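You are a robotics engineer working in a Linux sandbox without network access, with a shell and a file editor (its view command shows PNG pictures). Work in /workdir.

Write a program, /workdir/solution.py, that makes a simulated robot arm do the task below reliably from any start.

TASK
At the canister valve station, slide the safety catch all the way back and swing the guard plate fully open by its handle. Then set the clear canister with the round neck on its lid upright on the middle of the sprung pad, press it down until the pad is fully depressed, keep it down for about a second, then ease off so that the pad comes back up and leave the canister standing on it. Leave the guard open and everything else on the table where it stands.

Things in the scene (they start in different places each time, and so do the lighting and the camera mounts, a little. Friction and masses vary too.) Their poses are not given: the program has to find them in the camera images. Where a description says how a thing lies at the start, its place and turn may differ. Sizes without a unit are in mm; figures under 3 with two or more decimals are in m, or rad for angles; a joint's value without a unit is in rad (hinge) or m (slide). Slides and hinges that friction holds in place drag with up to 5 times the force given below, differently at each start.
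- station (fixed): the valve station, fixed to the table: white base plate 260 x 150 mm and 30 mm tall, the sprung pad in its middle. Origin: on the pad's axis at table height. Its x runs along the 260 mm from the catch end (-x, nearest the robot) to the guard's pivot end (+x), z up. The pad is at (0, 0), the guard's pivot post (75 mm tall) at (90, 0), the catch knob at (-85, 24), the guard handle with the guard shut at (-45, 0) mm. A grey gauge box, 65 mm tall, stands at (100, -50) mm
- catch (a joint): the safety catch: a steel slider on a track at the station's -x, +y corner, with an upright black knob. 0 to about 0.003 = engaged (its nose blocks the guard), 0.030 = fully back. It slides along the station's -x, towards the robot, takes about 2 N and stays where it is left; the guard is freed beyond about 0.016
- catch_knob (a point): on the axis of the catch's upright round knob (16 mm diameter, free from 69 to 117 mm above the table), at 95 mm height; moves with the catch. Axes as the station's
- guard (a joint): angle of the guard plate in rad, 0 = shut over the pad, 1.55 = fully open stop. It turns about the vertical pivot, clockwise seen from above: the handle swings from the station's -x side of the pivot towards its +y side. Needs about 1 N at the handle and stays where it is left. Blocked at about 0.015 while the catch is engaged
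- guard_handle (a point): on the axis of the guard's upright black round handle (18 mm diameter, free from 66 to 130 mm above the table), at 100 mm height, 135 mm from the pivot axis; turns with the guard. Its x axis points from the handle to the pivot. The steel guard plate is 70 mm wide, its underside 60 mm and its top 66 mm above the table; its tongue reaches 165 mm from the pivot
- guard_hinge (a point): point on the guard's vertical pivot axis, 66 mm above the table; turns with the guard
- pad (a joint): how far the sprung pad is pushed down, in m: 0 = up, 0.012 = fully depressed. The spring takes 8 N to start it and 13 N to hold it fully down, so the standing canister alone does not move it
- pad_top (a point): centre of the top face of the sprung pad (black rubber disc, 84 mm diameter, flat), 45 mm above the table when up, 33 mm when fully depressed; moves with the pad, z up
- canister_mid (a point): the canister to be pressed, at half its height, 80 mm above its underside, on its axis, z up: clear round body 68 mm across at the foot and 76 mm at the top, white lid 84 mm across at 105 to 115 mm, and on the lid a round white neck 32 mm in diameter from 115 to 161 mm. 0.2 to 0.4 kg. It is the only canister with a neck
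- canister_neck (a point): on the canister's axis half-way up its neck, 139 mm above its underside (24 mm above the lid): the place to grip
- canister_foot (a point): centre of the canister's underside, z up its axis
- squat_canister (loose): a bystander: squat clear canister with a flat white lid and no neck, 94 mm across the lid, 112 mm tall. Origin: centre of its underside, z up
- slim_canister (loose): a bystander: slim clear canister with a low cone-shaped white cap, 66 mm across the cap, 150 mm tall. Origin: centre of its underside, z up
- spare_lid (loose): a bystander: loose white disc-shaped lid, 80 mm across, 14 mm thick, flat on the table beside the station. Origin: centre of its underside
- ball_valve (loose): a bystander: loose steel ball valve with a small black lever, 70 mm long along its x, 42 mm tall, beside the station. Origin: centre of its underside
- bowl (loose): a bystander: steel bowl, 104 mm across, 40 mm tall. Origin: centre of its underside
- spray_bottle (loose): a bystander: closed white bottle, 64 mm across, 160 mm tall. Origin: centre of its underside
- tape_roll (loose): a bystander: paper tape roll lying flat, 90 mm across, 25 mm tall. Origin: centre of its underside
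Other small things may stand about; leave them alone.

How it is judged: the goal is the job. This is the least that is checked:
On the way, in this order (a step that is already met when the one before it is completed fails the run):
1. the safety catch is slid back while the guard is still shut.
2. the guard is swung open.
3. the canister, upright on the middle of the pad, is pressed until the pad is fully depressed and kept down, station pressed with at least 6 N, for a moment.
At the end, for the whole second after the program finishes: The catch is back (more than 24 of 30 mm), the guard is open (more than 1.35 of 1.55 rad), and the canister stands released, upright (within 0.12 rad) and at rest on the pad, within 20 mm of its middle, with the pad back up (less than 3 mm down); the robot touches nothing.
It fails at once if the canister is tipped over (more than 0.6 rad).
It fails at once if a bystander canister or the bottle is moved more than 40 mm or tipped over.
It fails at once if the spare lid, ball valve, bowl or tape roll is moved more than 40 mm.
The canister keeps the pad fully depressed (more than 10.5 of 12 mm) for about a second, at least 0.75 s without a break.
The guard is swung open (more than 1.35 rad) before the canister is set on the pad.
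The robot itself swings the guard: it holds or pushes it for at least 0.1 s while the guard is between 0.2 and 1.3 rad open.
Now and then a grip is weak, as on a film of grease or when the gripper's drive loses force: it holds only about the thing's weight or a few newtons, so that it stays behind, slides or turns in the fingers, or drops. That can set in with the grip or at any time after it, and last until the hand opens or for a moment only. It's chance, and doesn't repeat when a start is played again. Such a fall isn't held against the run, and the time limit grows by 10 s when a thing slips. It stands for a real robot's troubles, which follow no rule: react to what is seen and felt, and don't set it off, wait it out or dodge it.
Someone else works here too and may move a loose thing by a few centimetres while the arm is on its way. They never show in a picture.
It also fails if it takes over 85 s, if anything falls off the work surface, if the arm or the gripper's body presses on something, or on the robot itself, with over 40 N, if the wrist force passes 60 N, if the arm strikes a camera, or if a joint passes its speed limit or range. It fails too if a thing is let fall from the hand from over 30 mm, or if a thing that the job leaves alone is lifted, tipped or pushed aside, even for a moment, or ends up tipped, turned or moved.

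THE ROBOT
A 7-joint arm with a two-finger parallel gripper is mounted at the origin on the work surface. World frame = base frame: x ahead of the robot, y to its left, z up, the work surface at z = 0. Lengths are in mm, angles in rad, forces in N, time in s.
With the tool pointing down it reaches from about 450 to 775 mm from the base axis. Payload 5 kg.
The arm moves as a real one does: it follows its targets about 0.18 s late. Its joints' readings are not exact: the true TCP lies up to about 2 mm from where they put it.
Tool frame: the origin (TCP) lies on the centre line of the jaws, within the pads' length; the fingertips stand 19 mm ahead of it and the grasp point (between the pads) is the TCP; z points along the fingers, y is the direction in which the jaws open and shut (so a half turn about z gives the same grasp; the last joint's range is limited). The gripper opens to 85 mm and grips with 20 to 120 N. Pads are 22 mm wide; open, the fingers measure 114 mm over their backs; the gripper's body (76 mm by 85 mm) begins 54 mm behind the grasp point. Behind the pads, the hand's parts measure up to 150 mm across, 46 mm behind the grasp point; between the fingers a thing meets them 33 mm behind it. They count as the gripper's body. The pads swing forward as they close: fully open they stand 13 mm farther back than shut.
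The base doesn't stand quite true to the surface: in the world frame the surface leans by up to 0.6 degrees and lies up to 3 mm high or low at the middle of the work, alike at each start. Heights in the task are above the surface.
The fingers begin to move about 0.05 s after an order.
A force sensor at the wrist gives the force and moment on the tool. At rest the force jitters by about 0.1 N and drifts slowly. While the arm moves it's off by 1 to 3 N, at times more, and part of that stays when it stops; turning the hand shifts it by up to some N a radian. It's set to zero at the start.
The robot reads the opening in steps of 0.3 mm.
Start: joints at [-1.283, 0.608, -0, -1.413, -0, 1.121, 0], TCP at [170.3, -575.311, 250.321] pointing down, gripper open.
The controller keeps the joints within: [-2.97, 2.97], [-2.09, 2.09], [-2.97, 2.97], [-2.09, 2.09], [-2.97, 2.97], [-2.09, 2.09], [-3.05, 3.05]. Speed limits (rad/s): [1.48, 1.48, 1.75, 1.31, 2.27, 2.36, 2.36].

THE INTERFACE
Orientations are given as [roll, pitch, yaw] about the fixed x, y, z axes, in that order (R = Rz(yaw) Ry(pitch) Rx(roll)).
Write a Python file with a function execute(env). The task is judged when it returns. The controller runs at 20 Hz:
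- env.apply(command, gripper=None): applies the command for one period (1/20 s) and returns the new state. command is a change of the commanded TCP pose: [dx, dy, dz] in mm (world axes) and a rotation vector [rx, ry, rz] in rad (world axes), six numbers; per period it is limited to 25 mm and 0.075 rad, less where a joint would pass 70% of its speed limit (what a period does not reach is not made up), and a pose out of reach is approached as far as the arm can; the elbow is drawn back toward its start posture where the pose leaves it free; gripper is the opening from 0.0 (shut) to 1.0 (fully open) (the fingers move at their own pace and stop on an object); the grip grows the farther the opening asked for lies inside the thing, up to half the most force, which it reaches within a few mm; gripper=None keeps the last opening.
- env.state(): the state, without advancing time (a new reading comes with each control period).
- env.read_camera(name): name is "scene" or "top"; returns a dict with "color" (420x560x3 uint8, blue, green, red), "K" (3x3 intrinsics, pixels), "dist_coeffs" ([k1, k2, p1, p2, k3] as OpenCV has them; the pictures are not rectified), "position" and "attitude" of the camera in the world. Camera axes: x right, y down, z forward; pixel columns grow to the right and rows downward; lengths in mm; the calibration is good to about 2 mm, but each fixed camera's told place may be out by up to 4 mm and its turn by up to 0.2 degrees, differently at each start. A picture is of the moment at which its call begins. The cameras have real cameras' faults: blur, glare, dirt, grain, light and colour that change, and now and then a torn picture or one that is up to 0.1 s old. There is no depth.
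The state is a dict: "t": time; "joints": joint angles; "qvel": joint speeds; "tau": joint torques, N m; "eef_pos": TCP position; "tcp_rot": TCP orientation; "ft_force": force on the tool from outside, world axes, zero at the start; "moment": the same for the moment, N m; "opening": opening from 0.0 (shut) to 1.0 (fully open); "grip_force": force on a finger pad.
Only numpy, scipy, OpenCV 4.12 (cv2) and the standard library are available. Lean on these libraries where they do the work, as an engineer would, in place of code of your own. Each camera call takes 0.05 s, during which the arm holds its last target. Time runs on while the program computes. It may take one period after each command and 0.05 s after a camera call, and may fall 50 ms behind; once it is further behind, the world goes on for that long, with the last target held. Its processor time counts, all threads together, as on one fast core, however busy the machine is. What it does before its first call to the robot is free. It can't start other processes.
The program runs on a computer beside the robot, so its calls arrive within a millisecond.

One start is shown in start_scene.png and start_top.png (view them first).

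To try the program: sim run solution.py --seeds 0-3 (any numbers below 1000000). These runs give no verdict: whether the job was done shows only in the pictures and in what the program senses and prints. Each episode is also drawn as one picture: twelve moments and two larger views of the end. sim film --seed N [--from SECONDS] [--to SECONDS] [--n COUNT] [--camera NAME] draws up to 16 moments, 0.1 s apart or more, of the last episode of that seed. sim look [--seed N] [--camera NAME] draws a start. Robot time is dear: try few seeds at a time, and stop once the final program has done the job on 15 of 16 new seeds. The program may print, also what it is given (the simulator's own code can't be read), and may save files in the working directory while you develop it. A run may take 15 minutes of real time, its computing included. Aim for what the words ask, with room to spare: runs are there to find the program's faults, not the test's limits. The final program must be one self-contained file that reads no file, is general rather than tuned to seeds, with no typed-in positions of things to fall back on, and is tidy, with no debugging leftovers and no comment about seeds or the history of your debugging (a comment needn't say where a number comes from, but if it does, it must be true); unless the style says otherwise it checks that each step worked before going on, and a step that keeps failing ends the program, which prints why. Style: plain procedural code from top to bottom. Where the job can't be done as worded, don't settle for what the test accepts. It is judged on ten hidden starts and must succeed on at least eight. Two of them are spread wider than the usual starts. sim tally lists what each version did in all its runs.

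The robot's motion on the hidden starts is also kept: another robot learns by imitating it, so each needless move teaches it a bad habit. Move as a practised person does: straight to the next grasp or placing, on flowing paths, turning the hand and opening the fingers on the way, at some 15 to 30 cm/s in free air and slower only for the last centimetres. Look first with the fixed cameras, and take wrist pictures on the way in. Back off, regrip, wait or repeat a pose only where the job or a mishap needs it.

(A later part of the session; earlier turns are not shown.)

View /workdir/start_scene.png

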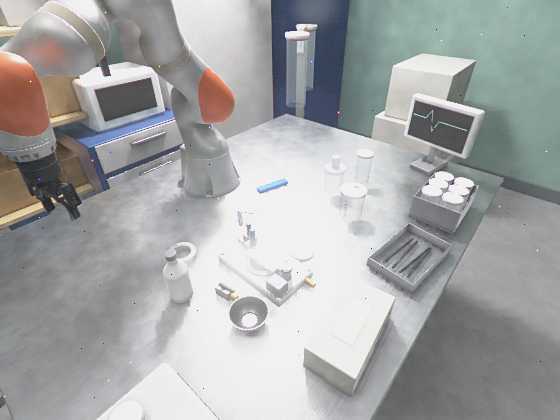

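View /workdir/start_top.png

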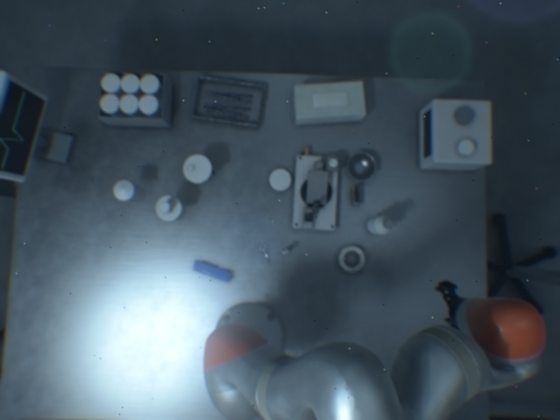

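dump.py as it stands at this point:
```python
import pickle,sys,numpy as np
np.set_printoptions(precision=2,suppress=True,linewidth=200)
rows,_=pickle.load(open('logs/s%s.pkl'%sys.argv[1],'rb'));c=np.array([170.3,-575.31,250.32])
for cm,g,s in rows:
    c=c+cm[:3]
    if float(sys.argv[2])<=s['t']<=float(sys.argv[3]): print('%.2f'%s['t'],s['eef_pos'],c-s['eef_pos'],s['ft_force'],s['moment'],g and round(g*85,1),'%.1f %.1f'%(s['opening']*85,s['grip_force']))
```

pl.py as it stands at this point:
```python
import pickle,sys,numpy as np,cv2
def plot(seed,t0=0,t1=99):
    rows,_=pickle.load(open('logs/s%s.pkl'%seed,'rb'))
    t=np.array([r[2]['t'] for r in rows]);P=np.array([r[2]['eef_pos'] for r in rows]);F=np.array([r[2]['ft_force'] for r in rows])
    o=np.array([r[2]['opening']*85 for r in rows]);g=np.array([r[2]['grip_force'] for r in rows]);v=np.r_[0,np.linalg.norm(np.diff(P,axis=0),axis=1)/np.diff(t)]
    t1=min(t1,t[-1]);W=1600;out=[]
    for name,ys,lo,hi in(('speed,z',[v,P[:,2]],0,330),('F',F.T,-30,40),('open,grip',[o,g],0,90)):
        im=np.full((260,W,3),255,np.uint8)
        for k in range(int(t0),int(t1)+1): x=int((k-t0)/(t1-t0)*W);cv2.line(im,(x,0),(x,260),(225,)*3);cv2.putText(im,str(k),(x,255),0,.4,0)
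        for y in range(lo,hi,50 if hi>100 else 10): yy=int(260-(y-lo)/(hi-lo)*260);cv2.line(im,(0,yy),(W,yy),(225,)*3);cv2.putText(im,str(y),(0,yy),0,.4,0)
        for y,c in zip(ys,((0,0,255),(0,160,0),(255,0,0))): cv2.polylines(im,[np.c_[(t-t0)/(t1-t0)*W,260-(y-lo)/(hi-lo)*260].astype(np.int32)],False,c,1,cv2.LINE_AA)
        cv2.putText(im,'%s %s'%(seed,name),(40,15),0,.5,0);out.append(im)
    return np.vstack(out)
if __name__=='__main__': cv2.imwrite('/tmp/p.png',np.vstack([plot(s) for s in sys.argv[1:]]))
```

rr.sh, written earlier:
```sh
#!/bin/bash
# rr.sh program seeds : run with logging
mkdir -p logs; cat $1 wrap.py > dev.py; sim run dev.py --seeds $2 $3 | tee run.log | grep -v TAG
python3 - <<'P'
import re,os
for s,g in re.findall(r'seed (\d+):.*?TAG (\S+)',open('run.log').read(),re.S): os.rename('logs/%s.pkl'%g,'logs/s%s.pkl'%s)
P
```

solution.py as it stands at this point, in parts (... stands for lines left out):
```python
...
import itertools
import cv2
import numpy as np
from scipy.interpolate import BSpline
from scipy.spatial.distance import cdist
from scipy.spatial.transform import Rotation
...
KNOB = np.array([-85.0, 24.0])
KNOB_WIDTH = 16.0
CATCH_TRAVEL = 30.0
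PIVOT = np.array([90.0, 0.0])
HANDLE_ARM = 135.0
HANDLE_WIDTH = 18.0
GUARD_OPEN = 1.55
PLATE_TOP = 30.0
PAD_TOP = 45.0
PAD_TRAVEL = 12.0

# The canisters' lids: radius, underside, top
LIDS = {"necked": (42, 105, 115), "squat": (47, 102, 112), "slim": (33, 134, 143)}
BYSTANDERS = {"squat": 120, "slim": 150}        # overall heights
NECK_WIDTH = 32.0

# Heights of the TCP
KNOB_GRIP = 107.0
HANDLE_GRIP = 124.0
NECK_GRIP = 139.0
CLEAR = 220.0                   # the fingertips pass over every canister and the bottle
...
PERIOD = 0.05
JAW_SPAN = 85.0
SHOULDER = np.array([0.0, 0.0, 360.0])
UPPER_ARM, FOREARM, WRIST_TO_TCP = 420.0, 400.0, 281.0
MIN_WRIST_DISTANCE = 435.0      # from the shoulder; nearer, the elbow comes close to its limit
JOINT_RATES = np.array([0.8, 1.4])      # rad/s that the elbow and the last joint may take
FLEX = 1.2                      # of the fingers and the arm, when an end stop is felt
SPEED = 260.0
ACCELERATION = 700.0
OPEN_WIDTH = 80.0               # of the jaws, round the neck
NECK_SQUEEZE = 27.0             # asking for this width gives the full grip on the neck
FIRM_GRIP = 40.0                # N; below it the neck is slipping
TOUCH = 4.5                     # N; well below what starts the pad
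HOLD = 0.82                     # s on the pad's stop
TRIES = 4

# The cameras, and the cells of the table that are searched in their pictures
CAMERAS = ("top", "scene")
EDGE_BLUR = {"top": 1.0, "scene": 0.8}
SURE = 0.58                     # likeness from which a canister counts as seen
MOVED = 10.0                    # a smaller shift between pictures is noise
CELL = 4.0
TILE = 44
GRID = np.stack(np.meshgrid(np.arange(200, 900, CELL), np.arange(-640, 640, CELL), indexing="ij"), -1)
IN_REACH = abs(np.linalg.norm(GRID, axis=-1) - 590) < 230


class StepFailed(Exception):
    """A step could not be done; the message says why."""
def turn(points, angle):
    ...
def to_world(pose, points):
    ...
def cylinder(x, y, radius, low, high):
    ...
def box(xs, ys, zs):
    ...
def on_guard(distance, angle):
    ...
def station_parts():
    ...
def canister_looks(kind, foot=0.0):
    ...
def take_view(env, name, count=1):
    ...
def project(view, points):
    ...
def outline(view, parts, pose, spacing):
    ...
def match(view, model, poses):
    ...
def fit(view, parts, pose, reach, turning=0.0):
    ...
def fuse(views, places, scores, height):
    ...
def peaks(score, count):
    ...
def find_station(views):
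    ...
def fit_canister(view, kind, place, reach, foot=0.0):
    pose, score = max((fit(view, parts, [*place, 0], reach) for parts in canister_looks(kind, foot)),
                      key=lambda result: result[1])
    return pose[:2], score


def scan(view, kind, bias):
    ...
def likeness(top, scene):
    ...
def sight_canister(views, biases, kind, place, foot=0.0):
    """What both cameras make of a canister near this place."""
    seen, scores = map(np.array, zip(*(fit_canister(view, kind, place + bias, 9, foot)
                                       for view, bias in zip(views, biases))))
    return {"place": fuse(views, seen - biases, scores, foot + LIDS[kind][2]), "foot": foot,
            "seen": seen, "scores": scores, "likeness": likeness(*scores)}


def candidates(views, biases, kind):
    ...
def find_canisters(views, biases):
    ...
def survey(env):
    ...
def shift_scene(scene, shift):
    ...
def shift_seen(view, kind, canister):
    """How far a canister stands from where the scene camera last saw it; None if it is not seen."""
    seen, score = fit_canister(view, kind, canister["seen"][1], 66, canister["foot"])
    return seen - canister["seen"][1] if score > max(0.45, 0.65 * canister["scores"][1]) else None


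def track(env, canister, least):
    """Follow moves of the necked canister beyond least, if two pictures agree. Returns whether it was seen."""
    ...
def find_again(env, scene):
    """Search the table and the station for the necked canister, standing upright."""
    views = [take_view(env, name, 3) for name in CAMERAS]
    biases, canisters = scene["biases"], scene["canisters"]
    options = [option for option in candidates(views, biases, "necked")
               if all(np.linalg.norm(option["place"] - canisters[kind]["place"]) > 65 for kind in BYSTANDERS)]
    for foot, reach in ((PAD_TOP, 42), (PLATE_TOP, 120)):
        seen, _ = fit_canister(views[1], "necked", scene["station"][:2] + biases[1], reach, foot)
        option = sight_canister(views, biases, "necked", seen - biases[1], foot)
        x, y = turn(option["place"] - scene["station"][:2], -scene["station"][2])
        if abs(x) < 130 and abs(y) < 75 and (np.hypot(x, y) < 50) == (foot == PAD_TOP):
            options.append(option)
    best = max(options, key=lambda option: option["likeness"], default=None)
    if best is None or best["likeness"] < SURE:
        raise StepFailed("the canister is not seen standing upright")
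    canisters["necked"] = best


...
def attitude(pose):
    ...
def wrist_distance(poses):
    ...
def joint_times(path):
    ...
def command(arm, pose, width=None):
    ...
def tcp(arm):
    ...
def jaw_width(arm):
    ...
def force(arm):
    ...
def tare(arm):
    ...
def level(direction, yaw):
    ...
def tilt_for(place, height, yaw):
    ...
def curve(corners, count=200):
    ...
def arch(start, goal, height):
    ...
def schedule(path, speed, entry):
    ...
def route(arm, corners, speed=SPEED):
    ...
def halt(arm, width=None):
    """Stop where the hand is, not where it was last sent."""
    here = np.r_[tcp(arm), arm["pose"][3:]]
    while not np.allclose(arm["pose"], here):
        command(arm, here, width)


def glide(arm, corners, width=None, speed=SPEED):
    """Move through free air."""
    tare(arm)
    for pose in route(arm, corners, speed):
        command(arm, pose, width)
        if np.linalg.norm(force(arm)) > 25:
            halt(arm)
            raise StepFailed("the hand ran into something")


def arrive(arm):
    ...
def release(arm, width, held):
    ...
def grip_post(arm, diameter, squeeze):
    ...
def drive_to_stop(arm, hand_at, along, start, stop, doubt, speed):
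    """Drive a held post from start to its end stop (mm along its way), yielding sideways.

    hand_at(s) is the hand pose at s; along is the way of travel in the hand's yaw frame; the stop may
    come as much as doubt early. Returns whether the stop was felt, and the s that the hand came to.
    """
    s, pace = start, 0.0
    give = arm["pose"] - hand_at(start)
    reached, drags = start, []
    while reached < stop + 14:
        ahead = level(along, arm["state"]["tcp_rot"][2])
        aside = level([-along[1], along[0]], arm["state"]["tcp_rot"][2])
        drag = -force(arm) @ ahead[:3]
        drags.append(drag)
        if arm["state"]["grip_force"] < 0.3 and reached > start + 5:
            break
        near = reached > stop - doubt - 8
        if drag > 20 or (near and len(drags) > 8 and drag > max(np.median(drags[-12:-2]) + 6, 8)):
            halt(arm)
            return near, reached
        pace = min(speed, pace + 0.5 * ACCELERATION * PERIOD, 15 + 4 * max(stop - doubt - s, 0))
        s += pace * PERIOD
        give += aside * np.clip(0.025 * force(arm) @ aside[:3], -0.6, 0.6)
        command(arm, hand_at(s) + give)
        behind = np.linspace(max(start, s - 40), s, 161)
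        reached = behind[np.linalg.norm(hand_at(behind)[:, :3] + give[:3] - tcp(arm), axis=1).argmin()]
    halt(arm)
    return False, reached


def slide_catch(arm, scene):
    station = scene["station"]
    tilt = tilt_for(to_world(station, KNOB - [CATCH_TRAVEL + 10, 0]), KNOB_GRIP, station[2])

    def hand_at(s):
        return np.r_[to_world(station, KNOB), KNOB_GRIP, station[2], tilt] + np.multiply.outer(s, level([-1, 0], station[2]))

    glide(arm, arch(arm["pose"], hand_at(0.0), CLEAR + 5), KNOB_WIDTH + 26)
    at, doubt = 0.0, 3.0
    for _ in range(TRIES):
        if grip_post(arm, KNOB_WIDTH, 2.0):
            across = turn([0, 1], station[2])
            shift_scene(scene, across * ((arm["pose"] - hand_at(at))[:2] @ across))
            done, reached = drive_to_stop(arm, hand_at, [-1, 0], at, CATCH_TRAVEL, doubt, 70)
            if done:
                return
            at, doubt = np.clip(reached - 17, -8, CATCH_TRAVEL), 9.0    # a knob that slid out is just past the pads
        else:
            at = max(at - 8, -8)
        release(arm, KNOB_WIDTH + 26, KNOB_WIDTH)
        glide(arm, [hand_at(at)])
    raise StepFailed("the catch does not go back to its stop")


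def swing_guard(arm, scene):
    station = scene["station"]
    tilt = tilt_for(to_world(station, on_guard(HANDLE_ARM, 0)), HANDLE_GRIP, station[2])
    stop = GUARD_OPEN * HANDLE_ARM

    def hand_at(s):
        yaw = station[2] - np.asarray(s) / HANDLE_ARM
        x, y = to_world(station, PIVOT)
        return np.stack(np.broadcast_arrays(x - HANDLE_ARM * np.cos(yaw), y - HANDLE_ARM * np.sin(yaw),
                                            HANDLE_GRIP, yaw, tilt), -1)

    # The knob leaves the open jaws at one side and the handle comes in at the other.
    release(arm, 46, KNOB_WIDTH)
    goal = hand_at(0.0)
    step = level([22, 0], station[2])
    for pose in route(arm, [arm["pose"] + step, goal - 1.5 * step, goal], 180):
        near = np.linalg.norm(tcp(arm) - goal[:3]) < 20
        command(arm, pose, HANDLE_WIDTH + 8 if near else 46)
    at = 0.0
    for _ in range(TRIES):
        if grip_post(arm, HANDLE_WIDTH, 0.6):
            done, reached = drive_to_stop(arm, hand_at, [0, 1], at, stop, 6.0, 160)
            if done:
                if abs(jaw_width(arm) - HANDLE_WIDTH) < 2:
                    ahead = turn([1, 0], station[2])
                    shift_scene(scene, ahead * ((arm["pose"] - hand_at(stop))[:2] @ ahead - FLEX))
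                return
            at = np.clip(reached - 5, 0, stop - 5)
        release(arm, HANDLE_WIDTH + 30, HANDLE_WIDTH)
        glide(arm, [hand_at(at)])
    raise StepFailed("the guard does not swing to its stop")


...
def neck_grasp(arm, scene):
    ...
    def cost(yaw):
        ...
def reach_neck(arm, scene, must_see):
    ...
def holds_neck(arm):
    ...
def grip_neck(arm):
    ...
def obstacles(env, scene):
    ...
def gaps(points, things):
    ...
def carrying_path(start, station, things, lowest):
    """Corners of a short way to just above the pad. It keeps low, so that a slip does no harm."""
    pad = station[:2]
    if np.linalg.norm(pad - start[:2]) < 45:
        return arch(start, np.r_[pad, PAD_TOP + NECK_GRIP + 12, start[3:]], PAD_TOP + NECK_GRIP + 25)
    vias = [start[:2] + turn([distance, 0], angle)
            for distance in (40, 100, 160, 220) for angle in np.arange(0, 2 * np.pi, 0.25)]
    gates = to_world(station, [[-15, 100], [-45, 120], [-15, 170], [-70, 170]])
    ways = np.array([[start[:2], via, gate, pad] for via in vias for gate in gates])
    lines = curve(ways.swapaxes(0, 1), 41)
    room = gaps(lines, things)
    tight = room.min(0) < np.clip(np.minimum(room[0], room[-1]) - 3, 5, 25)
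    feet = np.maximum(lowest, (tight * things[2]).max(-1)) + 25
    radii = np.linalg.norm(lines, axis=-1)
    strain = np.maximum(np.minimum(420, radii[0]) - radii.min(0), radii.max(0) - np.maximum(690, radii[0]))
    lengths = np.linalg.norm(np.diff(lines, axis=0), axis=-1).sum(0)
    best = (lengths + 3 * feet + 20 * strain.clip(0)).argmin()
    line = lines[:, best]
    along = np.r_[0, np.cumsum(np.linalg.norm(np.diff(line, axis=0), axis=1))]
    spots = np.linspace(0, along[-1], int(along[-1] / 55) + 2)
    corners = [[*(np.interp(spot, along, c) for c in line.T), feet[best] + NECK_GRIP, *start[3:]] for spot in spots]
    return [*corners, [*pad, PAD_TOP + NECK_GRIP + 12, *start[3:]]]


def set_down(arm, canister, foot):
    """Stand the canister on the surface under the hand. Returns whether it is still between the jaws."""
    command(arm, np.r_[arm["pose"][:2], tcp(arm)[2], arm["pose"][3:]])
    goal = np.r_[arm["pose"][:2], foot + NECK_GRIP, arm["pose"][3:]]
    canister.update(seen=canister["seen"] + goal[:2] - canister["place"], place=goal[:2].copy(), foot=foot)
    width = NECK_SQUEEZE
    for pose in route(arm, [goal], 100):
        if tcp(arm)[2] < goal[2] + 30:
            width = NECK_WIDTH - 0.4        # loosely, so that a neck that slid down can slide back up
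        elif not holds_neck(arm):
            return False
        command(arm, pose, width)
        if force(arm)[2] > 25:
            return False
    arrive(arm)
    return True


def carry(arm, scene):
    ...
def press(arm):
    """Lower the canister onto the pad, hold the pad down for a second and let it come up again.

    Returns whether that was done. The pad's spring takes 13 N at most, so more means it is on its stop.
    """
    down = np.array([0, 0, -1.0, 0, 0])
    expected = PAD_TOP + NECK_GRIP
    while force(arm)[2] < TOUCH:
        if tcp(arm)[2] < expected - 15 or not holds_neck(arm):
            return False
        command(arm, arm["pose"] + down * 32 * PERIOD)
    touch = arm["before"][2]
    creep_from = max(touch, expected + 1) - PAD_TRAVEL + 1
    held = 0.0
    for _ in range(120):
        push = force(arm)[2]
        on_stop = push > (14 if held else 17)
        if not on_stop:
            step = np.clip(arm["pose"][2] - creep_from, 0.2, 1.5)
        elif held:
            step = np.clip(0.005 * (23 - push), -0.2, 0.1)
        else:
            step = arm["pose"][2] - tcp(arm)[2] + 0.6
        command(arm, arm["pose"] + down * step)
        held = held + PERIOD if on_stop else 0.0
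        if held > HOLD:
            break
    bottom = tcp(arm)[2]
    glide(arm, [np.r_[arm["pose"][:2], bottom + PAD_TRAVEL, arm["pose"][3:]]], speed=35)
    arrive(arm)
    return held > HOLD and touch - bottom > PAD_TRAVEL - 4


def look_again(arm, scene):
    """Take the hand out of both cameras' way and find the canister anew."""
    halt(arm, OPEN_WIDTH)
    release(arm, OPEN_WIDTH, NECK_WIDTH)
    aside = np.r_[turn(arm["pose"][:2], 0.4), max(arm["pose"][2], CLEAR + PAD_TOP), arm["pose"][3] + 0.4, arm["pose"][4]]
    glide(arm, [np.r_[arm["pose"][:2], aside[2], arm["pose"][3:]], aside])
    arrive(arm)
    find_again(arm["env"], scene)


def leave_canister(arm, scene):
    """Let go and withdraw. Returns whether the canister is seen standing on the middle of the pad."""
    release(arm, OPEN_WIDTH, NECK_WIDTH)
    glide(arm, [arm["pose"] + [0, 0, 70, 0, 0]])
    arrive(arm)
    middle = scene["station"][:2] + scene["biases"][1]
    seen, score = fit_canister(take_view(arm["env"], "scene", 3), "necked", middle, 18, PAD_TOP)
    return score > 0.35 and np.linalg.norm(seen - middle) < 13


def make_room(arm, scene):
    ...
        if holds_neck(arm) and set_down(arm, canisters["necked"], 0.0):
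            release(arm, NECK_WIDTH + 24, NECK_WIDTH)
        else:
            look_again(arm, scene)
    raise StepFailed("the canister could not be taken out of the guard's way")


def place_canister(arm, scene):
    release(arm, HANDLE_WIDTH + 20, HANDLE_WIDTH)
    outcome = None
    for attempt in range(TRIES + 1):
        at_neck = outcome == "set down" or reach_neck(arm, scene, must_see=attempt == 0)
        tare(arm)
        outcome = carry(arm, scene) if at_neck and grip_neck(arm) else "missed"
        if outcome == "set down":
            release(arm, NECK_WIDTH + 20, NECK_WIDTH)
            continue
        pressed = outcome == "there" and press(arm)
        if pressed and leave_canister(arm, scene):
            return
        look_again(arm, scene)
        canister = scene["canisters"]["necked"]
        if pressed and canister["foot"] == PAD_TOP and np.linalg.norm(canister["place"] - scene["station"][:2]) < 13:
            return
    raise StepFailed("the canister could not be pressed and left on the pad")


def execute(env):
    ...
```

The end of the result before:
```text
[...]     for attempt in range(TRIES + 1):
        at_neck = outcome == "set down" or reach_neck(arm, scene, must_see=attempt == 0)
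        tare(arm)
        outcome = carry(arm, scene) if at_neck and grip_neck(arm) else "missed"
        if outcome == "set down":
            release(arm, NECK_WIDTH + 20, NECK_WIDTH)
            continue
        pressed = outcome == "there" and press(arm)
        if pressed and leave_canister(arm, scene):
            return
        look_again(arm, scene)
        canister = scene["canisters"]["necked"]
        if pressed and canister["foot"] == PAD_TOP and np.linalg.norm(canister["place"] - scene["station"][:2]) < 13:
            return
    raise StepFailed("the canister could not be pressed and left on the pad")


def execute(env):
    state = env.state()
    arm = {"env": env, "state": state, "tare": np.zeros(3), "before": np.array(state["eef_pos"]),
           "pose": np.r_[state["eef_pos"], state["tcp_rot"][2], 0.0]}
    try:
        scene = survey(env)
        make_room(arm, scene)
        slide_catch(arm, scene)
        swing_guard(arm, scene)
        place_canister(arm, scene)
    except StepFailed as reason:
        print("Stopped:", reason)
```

```bash
cd /workdir; python3 - <<'E'
s=open('solution.py').read()
def rep(a,b):
    global s
    assert s.count(a)==1,a
    s=s.replace(a,b)
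rep('''    glide(arm, [np.r_[arm["pose"][:2], bottom + PAD_TRAVEL, arm["pose"][3:]]], speed=35)
''','''    for pose in route(arm, [np.r_[arm["pose"][:2], bottom + PAD_TRAVEL, arm["pose"][3:]]], 35):
        command(arm, pose)
''')
rep("def glide(arm, corners, width=None, speed=SPEED):","def glide(arm, corners, width=None):")
rep("    for pose in route(arm, corners, speed):\n        command(arm, pose, width)","    for pose in route(arm, corners):\n        command(arm, pose, width)")
rep("near = reached > stop - doubt - 8","near = reached > stop - 2 * doubt")
rep("at, stop, 6.0, 160)","at, stop, 7.0, 160)")
rep("goal[2] + 30:","goal[2] + 40:")
rep("so that a slip does no harm","so that a slip is a short fall")
rep("# overall heights","# heights to clear")
rep('''        return np.r_[to_world(station, KNOB), KNOB_GRIP, station[2], tilt] + np.multiply.outer(s, level([-1, 0], station[2]))
''','''        engaged = np.r_[to_world(station, KNOB), KNOB_GRIP, station[2], tilt]
        return engaged + np.multiply.outer(s, level([-1, 0], station[2]))
''')
rep('''    aside = np.r_[turn(arm["pose"][:2], 0.4), max(arm["pose"][2], CLEAR + PAD_TOP), arm["pose"][3] + 0.4, arm["pose"][4]]
    glide(arm, [np.r_[arm["pose"][:2], aside[2], arm["pose"][3:]], aside])
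''','''    x, y, z, yaw, tilt = arm["pose"]
    z, swing = max(z, CLEAR + PAD_TOP), 0.4
    glide(arm, [[x, y, z, yaw, tilt], [*turn([x, y], swing), z, yaw + swing, tilt]])
''')
rep('''def slide_catch(arm, scene):
''','''def slide_catch(arm, scene):
    """Grip the knob from the sides and pull it to its stop. The grip tells the station's true y."""
''')
rep('''def swing_guard(arm, scene):
''','''def swing_guard(arm, scene):
    """Hold the handle lightly and turn with it to its stop. The stop tells the station's true x."""
''')
rep('''def place_canister(arm, scene):
''','''def place_canister(arm, scene):
    """Fetch the canister, press it on the pad and leave it there; regrip or look again after a mishap."""
''')
rep('''    along is''','''    along is''') if False else None
rep("come as much as doubt early.","come about doubt early.")
open('solution.py','w').write(s)
E
./rr.sh solution.py 300-307 | grep -v drawn; python3 ev.py $(seq 300 307)
```

View /tmp/e.png

```text
seed 300: ran (25.73 s, 0.48 s of it while the program computed)
  peaks (forces smoothed over 0.04 s; joint_speed as a share of its limit): {'wrist_N': 22.7, 'joint_speed': 0.53}; upsets: ['canister was moved 15 mm at 12.8 s']
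  printed:
seed 301: ran (23.9 s, 0.45 s of it while the program computed)
  peaks (forces smoothed over 0.04 s; joint_speed as a share of its limit): {'wrist_N': 22.26, 'joint_speed': 0.55}; upsets: ['canister was moved 23 mm at 12.0 s']
  printed:
seed 302: ran (22.46 s, 0.46 s of it while the program computed)
  peaks (forces smoothed over 0.04 s; joint_speed as a share of its limit): {'wrist_N': 23.74, 'joint_speed': 0.53}; upsets: ['canister was moved 35 mm at 3.9 s']
  printed:
seed 303: ran (24.47 s, 0.52 s of it while the program computed)
  peaks (forces smoothed over 0.04 s; joint_speed as a share of its limit): {'wrist_N': 24.33, 'joint_speed': 0.54}
  printed:
seed 304: ran (24.29 s, 0.44 s of it while the program computed)
  peaks (forces smoothed over 0.04 s; joint_speed as a share of its limit): {'wrist_N': 22.94, 'joint_speed': 0.52}
  printed:
seed 305: ran (24.98 s, 0.48 s of it while the program computed)
  peaks (forces smoothed over 0.04 s; joint_speed as a share of its limit): {'wrist_N': 23.61, 'joint_speed': 0.54}; upsets: ['canister was moved 32 mm at 12.6 s']
  printed:
seed 306: ran (23.07 s, 0.47 s of it while the program computed)
  peaks (forces smoothed over 0.04 s; joint_speed as a share of its limit): {'wrist_N': 21.36, 'joint_speed': 0.54}; upsets: ['canister was moved 31 mm at 3.5 s']
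  printed:
seed 307: ran (23.03 s, 0.38 s of it while the program computed)
  peaks (forces smoothed over 0.04 s; joint_speed as a share of its limit): {'wrist_N': 23.58, 'joint_speed': 0.55}
  printed:
8 run
300 guard 1.56 catch 28 off 8.3(0.7) {'squat': '1.1(1.3)', 'slim': '0.7(1.4)'} hard 1.00 down 1.45 T 24.1 sag []
301 guard 1.56 catch 30 off 3.7(1.0) {'squat': '0.7(1.6)', 'slim': '0.7(1.5)'} hard 1.00 down 1.40 T 22.2 sag []
302 guard 1.55 catch 28 off 1.5(1.1) {'squat': '1.9(1.0)', 'slim': '6.7(0.7)'} hard 1.00 down 1.40 T 20.8 sag []
303 guard 1.56 catch 32 off 2.4(0.8) {'squat': '0.0(1.4)', 'slim': '0.0(1.6)'} hard 1.05 down 1.45 T 22.8 sag []
304 guard 1.56 catch 33 off 2.8(0.9) {'squat': '0.5(1.3)', 'slim': '0.5(1.4)'} hard 1.00 down 1.35 T 22.6 sag []
305 guard 1.56 catch 31 off 4.3(0.9) {'squat': '0.5(1.5)', 'slim': '0.7(1.4)'} hard 1.00 down 1.40 T 23.3 sag []
306 guard 1.56 catch 30 off 2.0(0.8) {'squat': '0.7(0.7)', 'slim': '0.5(0.8)'} hard 1.00 down 1.40 T 21.4 sag [14.6, 14.8]
307 guard 1.55 catch 31 off 1.9(1.0) {'squat': '1.0(1.3)', 'slim': '1.5(1.4)'} hard 1.00 down 1.35 T 21.4 sag []
```

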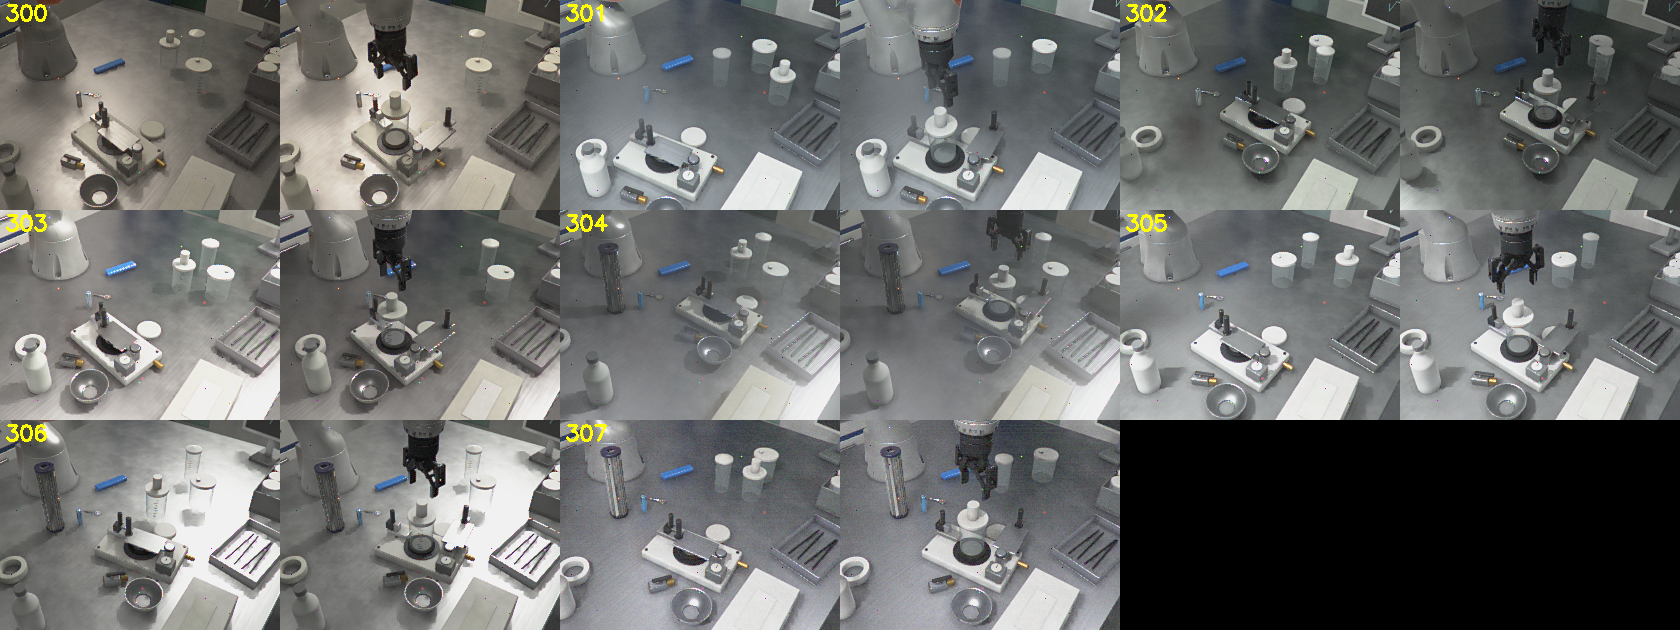

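```bash
cd /workdir; python3 - <<'E'
import pickle,numpy as np,cv2,solution as S
np.set_printoptions(precision=1,suppress=True,linewidth=200)
class Env:
    def __init__(s,shots): s.q=list(shots)
    def read_camera(s,n): return s.q.pop(0)[2]
rows,shots=pickle.load(open('logs/s302.pkl','rb'));sc=S.survey(Env(shots));print(sc['station'],{k:(c['place'],c['scores']) for k,c in sc['canisters'].items()})
P=np.array([r[2]['eef_pos'] for r in rows]);d=np.linalg.norm(P[:,:2]-sc['canisters']['slim']['place'],axis=1);print('hand-slim',d.min(),P[d.argmin()],rows[d.argmin()][2]['t'])
sh=[s for s in shots if s[1]=='scene'];pick=[sh[0],sh[3],sh[len(sh)//2],sh[-7],sh[-1]]
ims=[cv2.resize(cv2.convertScaleAbs(s[2]['color'][140:220,310:390],alpha=1.6),None,fx=4,fy=4,interpolation=cv2.INTER_CUBIC) for s in pick];print([s[0] for s in pick])
for im in ims:
    u=(S.project(S.take_view(Env([sh[0]]),'scene'),S.cylinder(*sc['canisters']['slim']['seen'][1],33,143,143))-[310,140])*4+1.5
    for p in u[:32:2]: cv2.circle(im,tuple(p.astype(int).tolist()),1,(0,0,255),-1)
cv2.imwrite('/tmp/a.png',np.hstack(ims))
rows,shots=pickle.load(open('logs/s300.pkl','rb'));sc=S.survey(Env(shots));c=sc['canisters']['necked'];print(c,sc['biases'])
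t=np.array([r[2]['t'] for r in rows]);P=np.array([r[2]['eef_pos'] for r in rows])
for ts,n,s in shots[6:-7]: a,b=S.fit_canister(S.take_view(Env([(0,0,s)]),'scene'),'necked',c['seen'][1],66);print('%.2f'%ts,P[t.searchsorted(ts)],a-c['seen'][1],'%.2f'%b)
print(rows[-1][2]['tcp_rot'])
E
python3 dump.py 306 14.3 16.6 | cut -c1-140; python3 pl.py 306 302
```

View /tmp/a.png

```text
[539.3 -53.6   0. ] {'necked': (array([475. , 151.7]), array([1. , 1.1])), 'squat': (array([492.2, 388.5]), array([1.4, 1.1])), 'slim': (array([563. , 280.2]), array([1. , 0.9]))}
hand-slim 155.10604223030595 [503.2 137.1 213.3] 12.7083
[0.15, 12.2583, 13.0583, 14.5583, 21.1083]
{'place': array([412.2, 298.4]), 'foot': 0.0, 'seen': array([[412. , 297.6],
       [409. , 305.6]]), 'scores': array([0.8, 0.9]), 'likeness': np.float64(1.4239797370303644)} [[-1.  -0.4]
 [ 1.4 -0. ]]
12.83 [462.3 219.9 220. ] [-0.7  0.3] 0.82
13.03 [441.  253.4 219.7] [ -6.7 -16.3] 0.85
13.08 [430.6 269.6 217. ] [ -6.7 -16.3] 0.85
13.28 [425.7 274.3 214.5] [ -7.3 -17. ] 0.90
13.48 [415.2 279.2 200.7] [ -7. -16.] 0.83
13.53 [410.  280.7 185.9] [ -6.7 -16. ] 0.81
13.63 [410.  280.7 185.9] [ -7. -16.] 0.82
13.68 [407.6 282.4 183.8] [ -6.7 -16.3] 0.82
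13.83 [407.7 282.3 184.2] [ -6.7 -16.3] 0.84
13.93 [408.9 281.5 187. ] [ -7. -16.] 0.83
14.03 [409.6 281.1 191.6] [ -7.  -15.7] 0.83
14.13 [409.8 280.9 196.9] [ -7.  -15.7] 0.83
14.23 [409.8 280.9 201.8] [ -7.  -15.7] 0.85
14.43 [409.  281.1 207.5] [ -7.  -15.7] 0.85
14.63 [406.7 281.8 207.5] [ -7.  -15.7] 0.85
14.73 [406.1 282.  203.3] [ -7.  -15.7] 0.83
14.83 [405.8 282.1 197.6] [ -7.  -15.7] 0.83
14.93 [405.6 282.1 190.8] [ -7. -16.] 0.83
15.03 [405.5 282.1 183.6] [ -7. -16.] 0.82
15.13 [405.4 282.2 176.8] [ -6.7 -16.3] 0.81
16.43 [405.3 282.2 139.1] [-8.7 -5. ] 0.51
[-3.1 -0.  -1.6]
14.32 [453.35  78.4  139.11] [-0.07 -0.02 -0.11] [-1.28 -0.04  6.24] [-0.06  0.16  0.  ] 27.0 30.5 58.7
14.37 [453.35  78.39 139.11] [-0.07 -0.01 -0.11] [-1.14  0.17  6.27] [-0.05  0.16 -0.  ] 27.0 30.5 58.7
14.47 [453.34  78.39 139.13] [-0.05 -0.02  1.74] [-0.66  0.01  4.38] [-0.06  0.1   0.  ] None 30.5 58.8
14.52 [453.26  78.37 139.31] [ 0.03 -0.01  3.42] [-0.09  0.18 -3.28] [ 0. -0. -0.] None 30.5 59.4
14.57 [453.19  78.36 140.01] [ 0.13 -0.04  6.88] [ 0.37 -0.05 -3.25] [-0.   -0.01  0.  ] None 30.5 59.5
14.62 [453.14  78.36 141.48] [ 0.25 -0.17 11.58] [-0.19 -0.41 -3.39] [-0.01 -0.02  0.01] None 31.1 28.3
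14.67 [453.16  78.33 143.95] [ 0.23 -0.15 -2.47] [-0.13 -0.78 -2.91] [0.03 0.1  0.  ] None 30.5 59.6
14.72 [453.44  78.31 145.19] [-0.05 -0.12 -5.53] [ 0.55 -0.33 -1.28] [ 0.01 -0.02 -0.01] 31.6 30.5 59.5
14.77 [453.48  78.28 144.25] [-0.09 -0.1  -5.25] [ 0.5  -0.1  -3.27] [ 0.01  0.01 -0.  ] 31.6 31.6 8.1
14.82 [453.39  78.23 142.73] [ 0.   -0.05 -3.73] [ 0.54  0.2  -3.35] [-0.    0.01 -0.  ] None 31.6 7.1
14.87 [453.32  78.21 141.41] [ 0.07 -0.03 -2.41] [-0.22  0.21  5.54] [ 0.27 -0.07  0.01] None 31.6 8.0
14.92 [453.47  78.29 140.73] [-0.08 -0.11 -1.73] [-2.84  0.66 15.63] [ 0.16  0.7  -0.01] None 31.6 8.3
14.97 [453.47  78.29 140.21] [-0.08 -0.1  -1.21] [-2.47  0.2  15.24] [ 0.18  0.71 -0.01] 52.0 31.6 8.3
15.02 [453.44  78.23 139.69] [-0.05 -0.04 -0.69] [ 0.4  -1.12 -0.65] [-0.02  0.02 -0.01] 52.0 37.5 0.0
15.07 [453.39  78.19 139.38] [ 0.   -0.01 -0.38] [ 0.27 -0.68 -0.23] [-0.    0.01 -0.01] 52.0 44.7 0.0
15.12 [453.38  78.19 139.22] [ 0.01 -0.01 -0.21] [ 0.33 -0.73 -0.36] [-0.    0.01 -0.01] 39.7 51.4 0.0
15.17 [453.39  78.19 139.13] [ 0.   -0.01 -0.13] [ 0.56 -0.7  -0.55] [-0.    0.01 -0.  ] 34.7 46.1 0.0
15.22 [453.39  78.18 139.08] [ 0.    0.   -0.08] [ 0.45 -0.56 -0.41] [-0.01  0.01 -0.01] 29.7 38.8 0.0
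15.27 [453.39  78.18 139.05] [ 0.    0.   -0.04] [-0.46 -0.63  7.29] [ 0.03  0.18 -0.02] 27.0 31.3 10.1
15.32 [453.48  78.2  139.21] [-0.09 -0.02 -0.21] [-1.46 -1.   10.13] [-0.07  0.47 -0.01] 27.0 30.8 58.5
15.37 [453.48  78.2  139.21] [-0.08 -0.02 -0.2 ] [-1.61 -0.85 10.37] [-0.06  0.46 -0.01] 27.0 30.8 58.5
15.47 [453.47  78.2  139.22] [-0.07 -0.03  1.65] [-1.26 -0.94  8.44] [-0.06  0.41 -0.01] None 30.8 58.5
15.52 [453.38  78.19 139.38] [ 0.02 -0.02  3.35] [ 0.22 -0.81 -3.72] [ 0.01  0.02 -0.01] None 30.5 59.4
15.57 [453.3   78.16 140.02] [ 0.12 -0.04  6.86] [ 0.44 -0.42 -3.46] [-0.    0.01 -0.01] None 30.5 59.5
15.62 [453.26  78.15 141.48] [ 0.24 -0.17 11.57] [-0.34  0.13 -4.09] [ 0.  0. -0.] None 30.5 59.5
15.67 [453.26  78.06 144.1 ] [ 0.41 -0.38 16.77] [ 0.31  0.16 -4.82] [ 0.01  0.02 -0.  ] None 30.5 59.5
15.72 [453.31  78.02 148.12] [ 0.71 -0.97 22.23] [ 0.01  0.04 -5.18] [ 0.02  0.02 -0.01] None 30.5 59.5
15.77 [453.46  77.85 153.67] [ 1.12 -1.81 26.61] [ 1.4  -1.12 -3.3 ] [0.02 0.02 0.  ] None 30.5 59.5
15.82 [453.77  77.48 160.62] [ 1.67 -2.98 29.48] [-0.61  0.6  -4.07] [ 0.03  0.03 -0.01] None 30.5 59.5
15.87 [454.26  76.83 168.63] [ 2.46 -4.63 31.04] [-0.79  1.43 -5.  ] [0.04 0.03 0.  ] None 30.5 59.5
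15.92 [454.97  75.8  177.28] [ 3.41 -6.59 30.34] [-1.28  1.13 -4.27] [ 0.04  0.03 -0.01] None 30.5 59.5
15.97 [455.93  74.25 186.05] [ 4.37 -8.49 27.24] [-0.05  1.3  -1.73] [0.05 0.03 0.01] None 30.5 59.5
16.02 [457.19  72.15 194.31] [  5.2  -10.15  22.55] [-0.58  0.66 -1.57] [ 0.04  0.02 -0.  ] None 30.5 59.5
16.07 [458.68  69.52 201.49] [  6.05 -11.73  17.2 ] [-0.83 -0.46 -1.32] [ 0.05  0.03 -0.  ] None 30.5 59.5
16.12 [460.4   66.4  207.25] [  7.21 -13.8   11.75] [-0.03  0.84 -2.04] [0.05 0.03 0.01] None 30.5 59.5
16.17 [462.38  62.75 211.47] [  8.96 -16.88   7.53] [ 0.03 -0.22 -1.03] [ 0.06  0.04 -0.  ] None 30.5 59.5
16.22 [464.77  58.38 214.31] [ 11.1  -20.74   4.69] [-0.89  0.21 -1.81] [0.08 0.05 0.01] None 30.5 59.5
16.27 [467.71  53.07 216.11] [ 12.96 -24.19   2.89] [-1.22 -0.35 -1.35] [0.09 0.06 0.01] None 30.5 59.5
16.32 [471.23  46.69 217.23] [ 14.21 -26.59   1.77] [-0.18  1.01 -1.8 ] [ 0.07  0.04 -0.  ] None 30.5 59.5
16.37 [475.23  39.49 217.93] [ 14.96 -28.17   1.07] [-0.22  1.49 -2.07] [0.05 0.02 0.  ] None 30.5 59.5
16.42 [479.51  31.71 218.31] [ 15.43 -29.18   0.69] [-2.12 -0.65 -3.32] [ 0.03  0.02 -0.01] None 30.5 59.5
16.47 [484.    23.54 218.56] [ 15.75 -29.77   0.44] [-1.78 -0.25 -4.18] [0.03 0.01 0.01] None 30.5 59.5
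16.52 [488.61  15.14 218.74] [ 16.02 -30.09   0.26] [-0.01 -0.63 -3.17] [0.01 0.01 0.  ] None 30.5 59.5
16.57 [493.31   6.59 218.84] [ 16.27 -30.22   0.16] [ 0.74 -1.14 -3.1 ] [-0.  0. -0.] None 30.5 59.5
```

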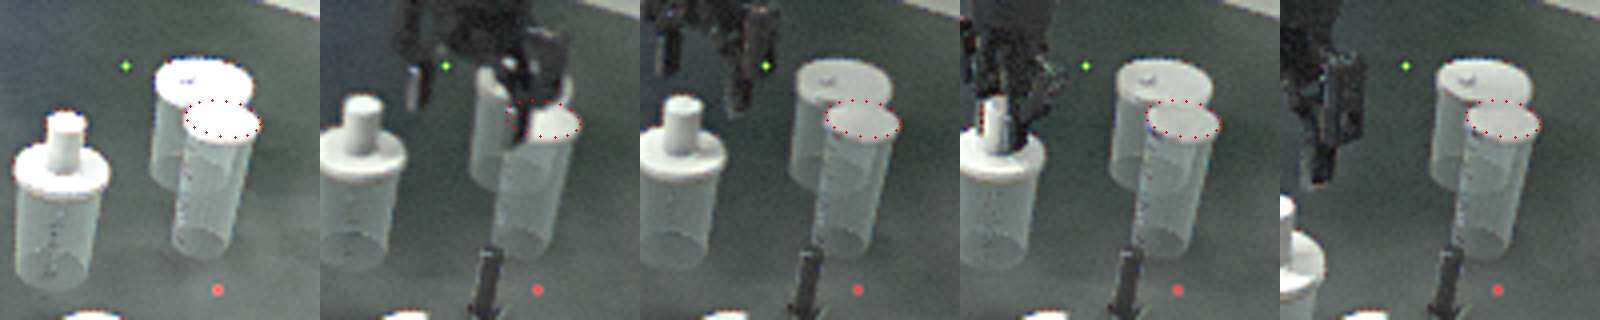

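```bash
cd /workdir; cat > rt.py <<'E'
import pickle,sys,numpy as np,cv2,solution as S
np.set_printoptions(precision=1,suppress=True,linewidth=200)
class Env:
    def __init__(s,shots): s.q=list(shots)
    def read_camera(s,n): return s.q.pop(0)[2]
rows,shots=pickle.load(open('logs/s300.pkl','rb'));sc=S.survey(Env(shots));c=sc['canisters']['necked']
c0=c['seen'][1].copy()
for ts,n,s in shots[9:14]:
    v=S.take_view(Env([(0,0,s)]),'scene')
    for start in (c0+[-6.67,-16.33],c0):
        print('%.2f'%ts,[(lambda r:(r[0][:2]-c0,round(r[1],2)))(S.fit(v,p,[*start,0],reach)) for reach in(66,3) for p in S.canister_looks('necked')])
print([(lambda r:(r[0][:2]-c0,round(r[1],2)))(S.fit(S.take_view(Env(shots[3:]),'scene',3),p,[*c0,0],9)) for p in S.canister_looks('necked')])
E
python3 rt.py
```

```text
13.28 [(array([-13.7,  -6.3]), 0.82), (array([ -7.7, -16.7]), 0.92), (array([-12.3, -10.7]), 0.72), (array([ -7.7, -16.7]), 0.92)]
13.28 [(array([-14. ,  -5.7]), 0.82), (array([ -7.3, -17. ]), 0.9), (array([-5.7, -5.7]), 0.37), (array([-5.7, -5.7]), 0.32)]
13.48 [(array([-14. ,  -5.7]), 0.82), (array([ -7., -16.]), 0.81), (array([-12.3, -10.7]), 0.71), (array([ -7., -16.]), 0.81)]
13.48 [(array([-14. ,  -5.7]), 0.82), (array([ -7., -16.]), 0.83), (array([-5.7, -5.7]), 0.37), (array([-5.7, -5.7]), 0.31)]
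13.53 [(array([-14.,  -5.]), 0.8), (array([ -6.7, -16. ]), 0.79), (array([-12. , -10.7]), 0.68), (array([ -6.7, -16. ]), 0.79)]
13.53 [(array([-14.,  -5.]), 0.8), (array([ -6.7, -16. ]), 0.81), (array([-5.7, -5.7]), 0.39), (array([-5.7, -5.7]), 0.33)]
13.63 [(array([-14.,  -5.]), 0.78), (array([ -6.7, -16. ]), 0.81), (array([-12. , -10.7]), 0.66), (array([ -6.7, -16. ]), 0.81)]
13.63 [(array([-14.,  -5.]), 0.78), (array([ -7., -16.]), 0.82), (array([-5.7, -5.7]), 0.35), (array([-5.7, -5.7]), 0.3)]
13.68 [(array([-14. ,  -5.7]), 0.76), (array([ -6.7, -16. ]), 0.81), (array([-12.3, -10.7]), 0.66), (array([ -6.7, -16. ]), 0.81)]
13.68 [(array([-14. ,  -5.7]), 0.76), (array([ -6.7, -16.3]), 0.82), (array([-5.7, -5.7]), 0.33), (array([-5.7, -5.7]), 0.29)]
[(array([0., 0.]), 0.86), (array([  6.3, -11. ]), 0.79)]
```

```bash
cd /workdir; python3 - <<'E'
s=open('solution.py').read()
def rep(a,b):
    global s
    assert s.count(a)==1,a
    s=s.replace(a,b)
rep('''    pose, score = max((fit(view, parts, [*place, 0], reach) for parts in canister_looks(kind, foot)),
                      key=lambda result: result[1])
    return pose[:2], score
''','''    """The canister's place, its score and which of its looks fits best."""
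    poses, scores = zip(*(fit(view, parts, [*place, 0], reach) for parts in canister_looks(kind, foot)))
    look = int(np.argmax(scores))
    return poses[look][:2], scores[look], look
''')
rep('''    seen, scores = map(np.array, zip(*(fit_canister(view, kind, place + bias, 9, foot)
                                       for view, bias in zip(views, biases))))''','''    seen, scores, looks = map(np.array, zip(*(fit_canister(view, kind, place + bias, 9, foot)
                                              for view, bias in zip(views, biases))))''')
rep('''"scores": scores, "likeness"''','''"scores": scores, "look": looks[1], "likeness"''')
rep('''    """How far a canister stands from where the scene camera last saw it; None if it is not seen."""
    seen, score = fit_canister(view, kind, canister["seen"][1], 66, canister["foot"])
    return seen - canister["seen"][1] if score > max(0.45, 0.65 * canister["scores"][1]) else None''','''    """How far a canister stands from where the scene camera last saw it; None if it is not seen.

    It is fitted with the same look as before, so that the look's own error cancels.
    """
    before = canister["seen"][1]
    pose, score = fit(view, canister_looks(kind, canister["foot"])[canister["look"]], [*before, 0], 66)
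    return pose[:2] - before if score > max(0.45, 0.6 * canister["scores"][1]) else None''')
rep('''        seen, _ = fit_canister(views[1], "necked", scene["station"][:2] + biases[1], reach, foot)''','''        seen = fit_canister(views[1], "necked", scene["station"][:2] + biases[1], reach, foot)[0]''')
rep('seen, score = fit_canister(take_view','seen, score, _ = fit_canister(take_view')
rep('np.linalg.norm(seen - middle) < 13','np.linalg.norm(seen - middle) < CENTRED')
rep('''        if pressed and canister["foot"] == PAD_TOP and np.linalg.norm(canister["place"] - scene["station"][:2]) < 13:''','''        off_middle = np.linalg.norm(canister["place"] - scene["station"][:2])
        if pressed and canister["foot"] == PAD_TOP and off_middle < CENTRED:''')
rep('CELL = 4.0\n',"CENTRED = 14.0                  # seen farther from the pad's middle, the canister is placed again\nCELL = 4.0\n")
open('solution.py','w').write(s)
s=open('ev.py').read().replace("p,q=S.fit","p,q,_=S.fit").replace("a,b=S.fit","a,b,_=S.fit");open('ev.py','w').write(s)
E
python3 - <<'E'
import pickle,glob,numpy as np,solution as S
class Env:
    def __init__(s,shots): s.q=list(shots)
    def read_camera(s,n): return s.q.pop(0)[2]
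for f in sorted(glob.glob('logs/s*.pkl')):
    rows,shots=pickle.load(open(f,'rb'));sc=S.survey(Env(shots));c=sc['canisters']['necked']
    t=np.array([r[2]['t'] for r in rows]);P=np.array([r[2]['eef_pos'] for r in rows]);out=[]
    for ts,n,s in shots[6:]:
        p=P[min(t.searchsorted(ts),len(t)-1)]
        if p[2]<160 and out: break
        if np.linalg.norm(p[:2]-c['place'])<110 and n=='scene':
            d=S.shift_seen(S.take_view(Env([(0,0,s)]),'scene'),'necked',c);out.append('--' if d is None else '%d,%d'%tuple(d.round()))
    print(f[5:-4],c['look'],' '.join(out))
E
```

```text
s1 0 0,0 0,0 0,-1 0,0 0,0 0,0
s2 1 0,-1 1,0 0,0 17,-9 17,-9 17,-9 17,-9 17,-9
s200 0 2,-2 2,-2 1,-2 2,-2 1,-1 0,-1 0,-1 0,-2 0,-1 1,-2 1,-2
s201 0 0,0 0,0 0,0 0,0 0,0 0,0
s202 1 0,0 0,0 0,0 0,-1 1,-1
s203 0 -- -1,1 -1,1 0,2 0,2 -12,21 -12,22 -13,22 -12,22 -12,22 -12,21 -13,22
s204 0 0,0 0,0 0,0 0,0 0,0 0,0
s205 0 -3,-20 -3,-20 -2,-22 -3,-20 -2,-22 -2,-22 -2,-22
s3 0 -14,24 -13,24 -13,24 -13,24 -13,24 -13,24 -14,23
s300 0 -1,0 -14,-5 -14,-6 -14,-6 -14,-6 -14,-5 -14,-5 -14,-6 -14,-6 -14,-5 -14,-6 -14,-5 -14,-5 -14,-6 -14,-5 -14,-6 -14,-5 -14,-5 -14,-5 -14,-5
s301 0 20,12 19,12 20,11 20,11 19,11 20,12 20,12 20,12 20,12 20,12
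s302 0 -33,13 -33,13 -33,14 -33,13 -33,13 -33,13 -32,13 -32,14 -32,14
s303 0 0,1 0,1 0,0 0,0 0,1 0,0 0,0
s304 0 -1,1 -1,2 -1,1 -1,2 -1,1 0,1 0,0
s305 0 -13,30 -13,30 -13,29 -13,29 -13,29 -13,29 -13,29 -12,29
s306 1 -28,-11 -28,-11 -28,-11 -28,-11 -28,-11 -28,-11 -28,-11 -28,-11
s307 0 0,0 0,1 0,1 0,1 0,0 0,1 0,0
s4 0 2,-4 2,-4 2,-3 2,-4
s5 1 0,0 0,1 0,1 0,0 0,0
s55 1 8,18 8,18 8,18 8,18 8,18 8,18 8,18
s78 0 -16,-6 -16,-6 -16,-5 -17,-5 -16,-6 -16,-6 -18,-5
s95 0 6,-33 6,-33 6,-33 6,-33 6,-33 6,-33 -- -- -- -- -- -- -- -- --
```

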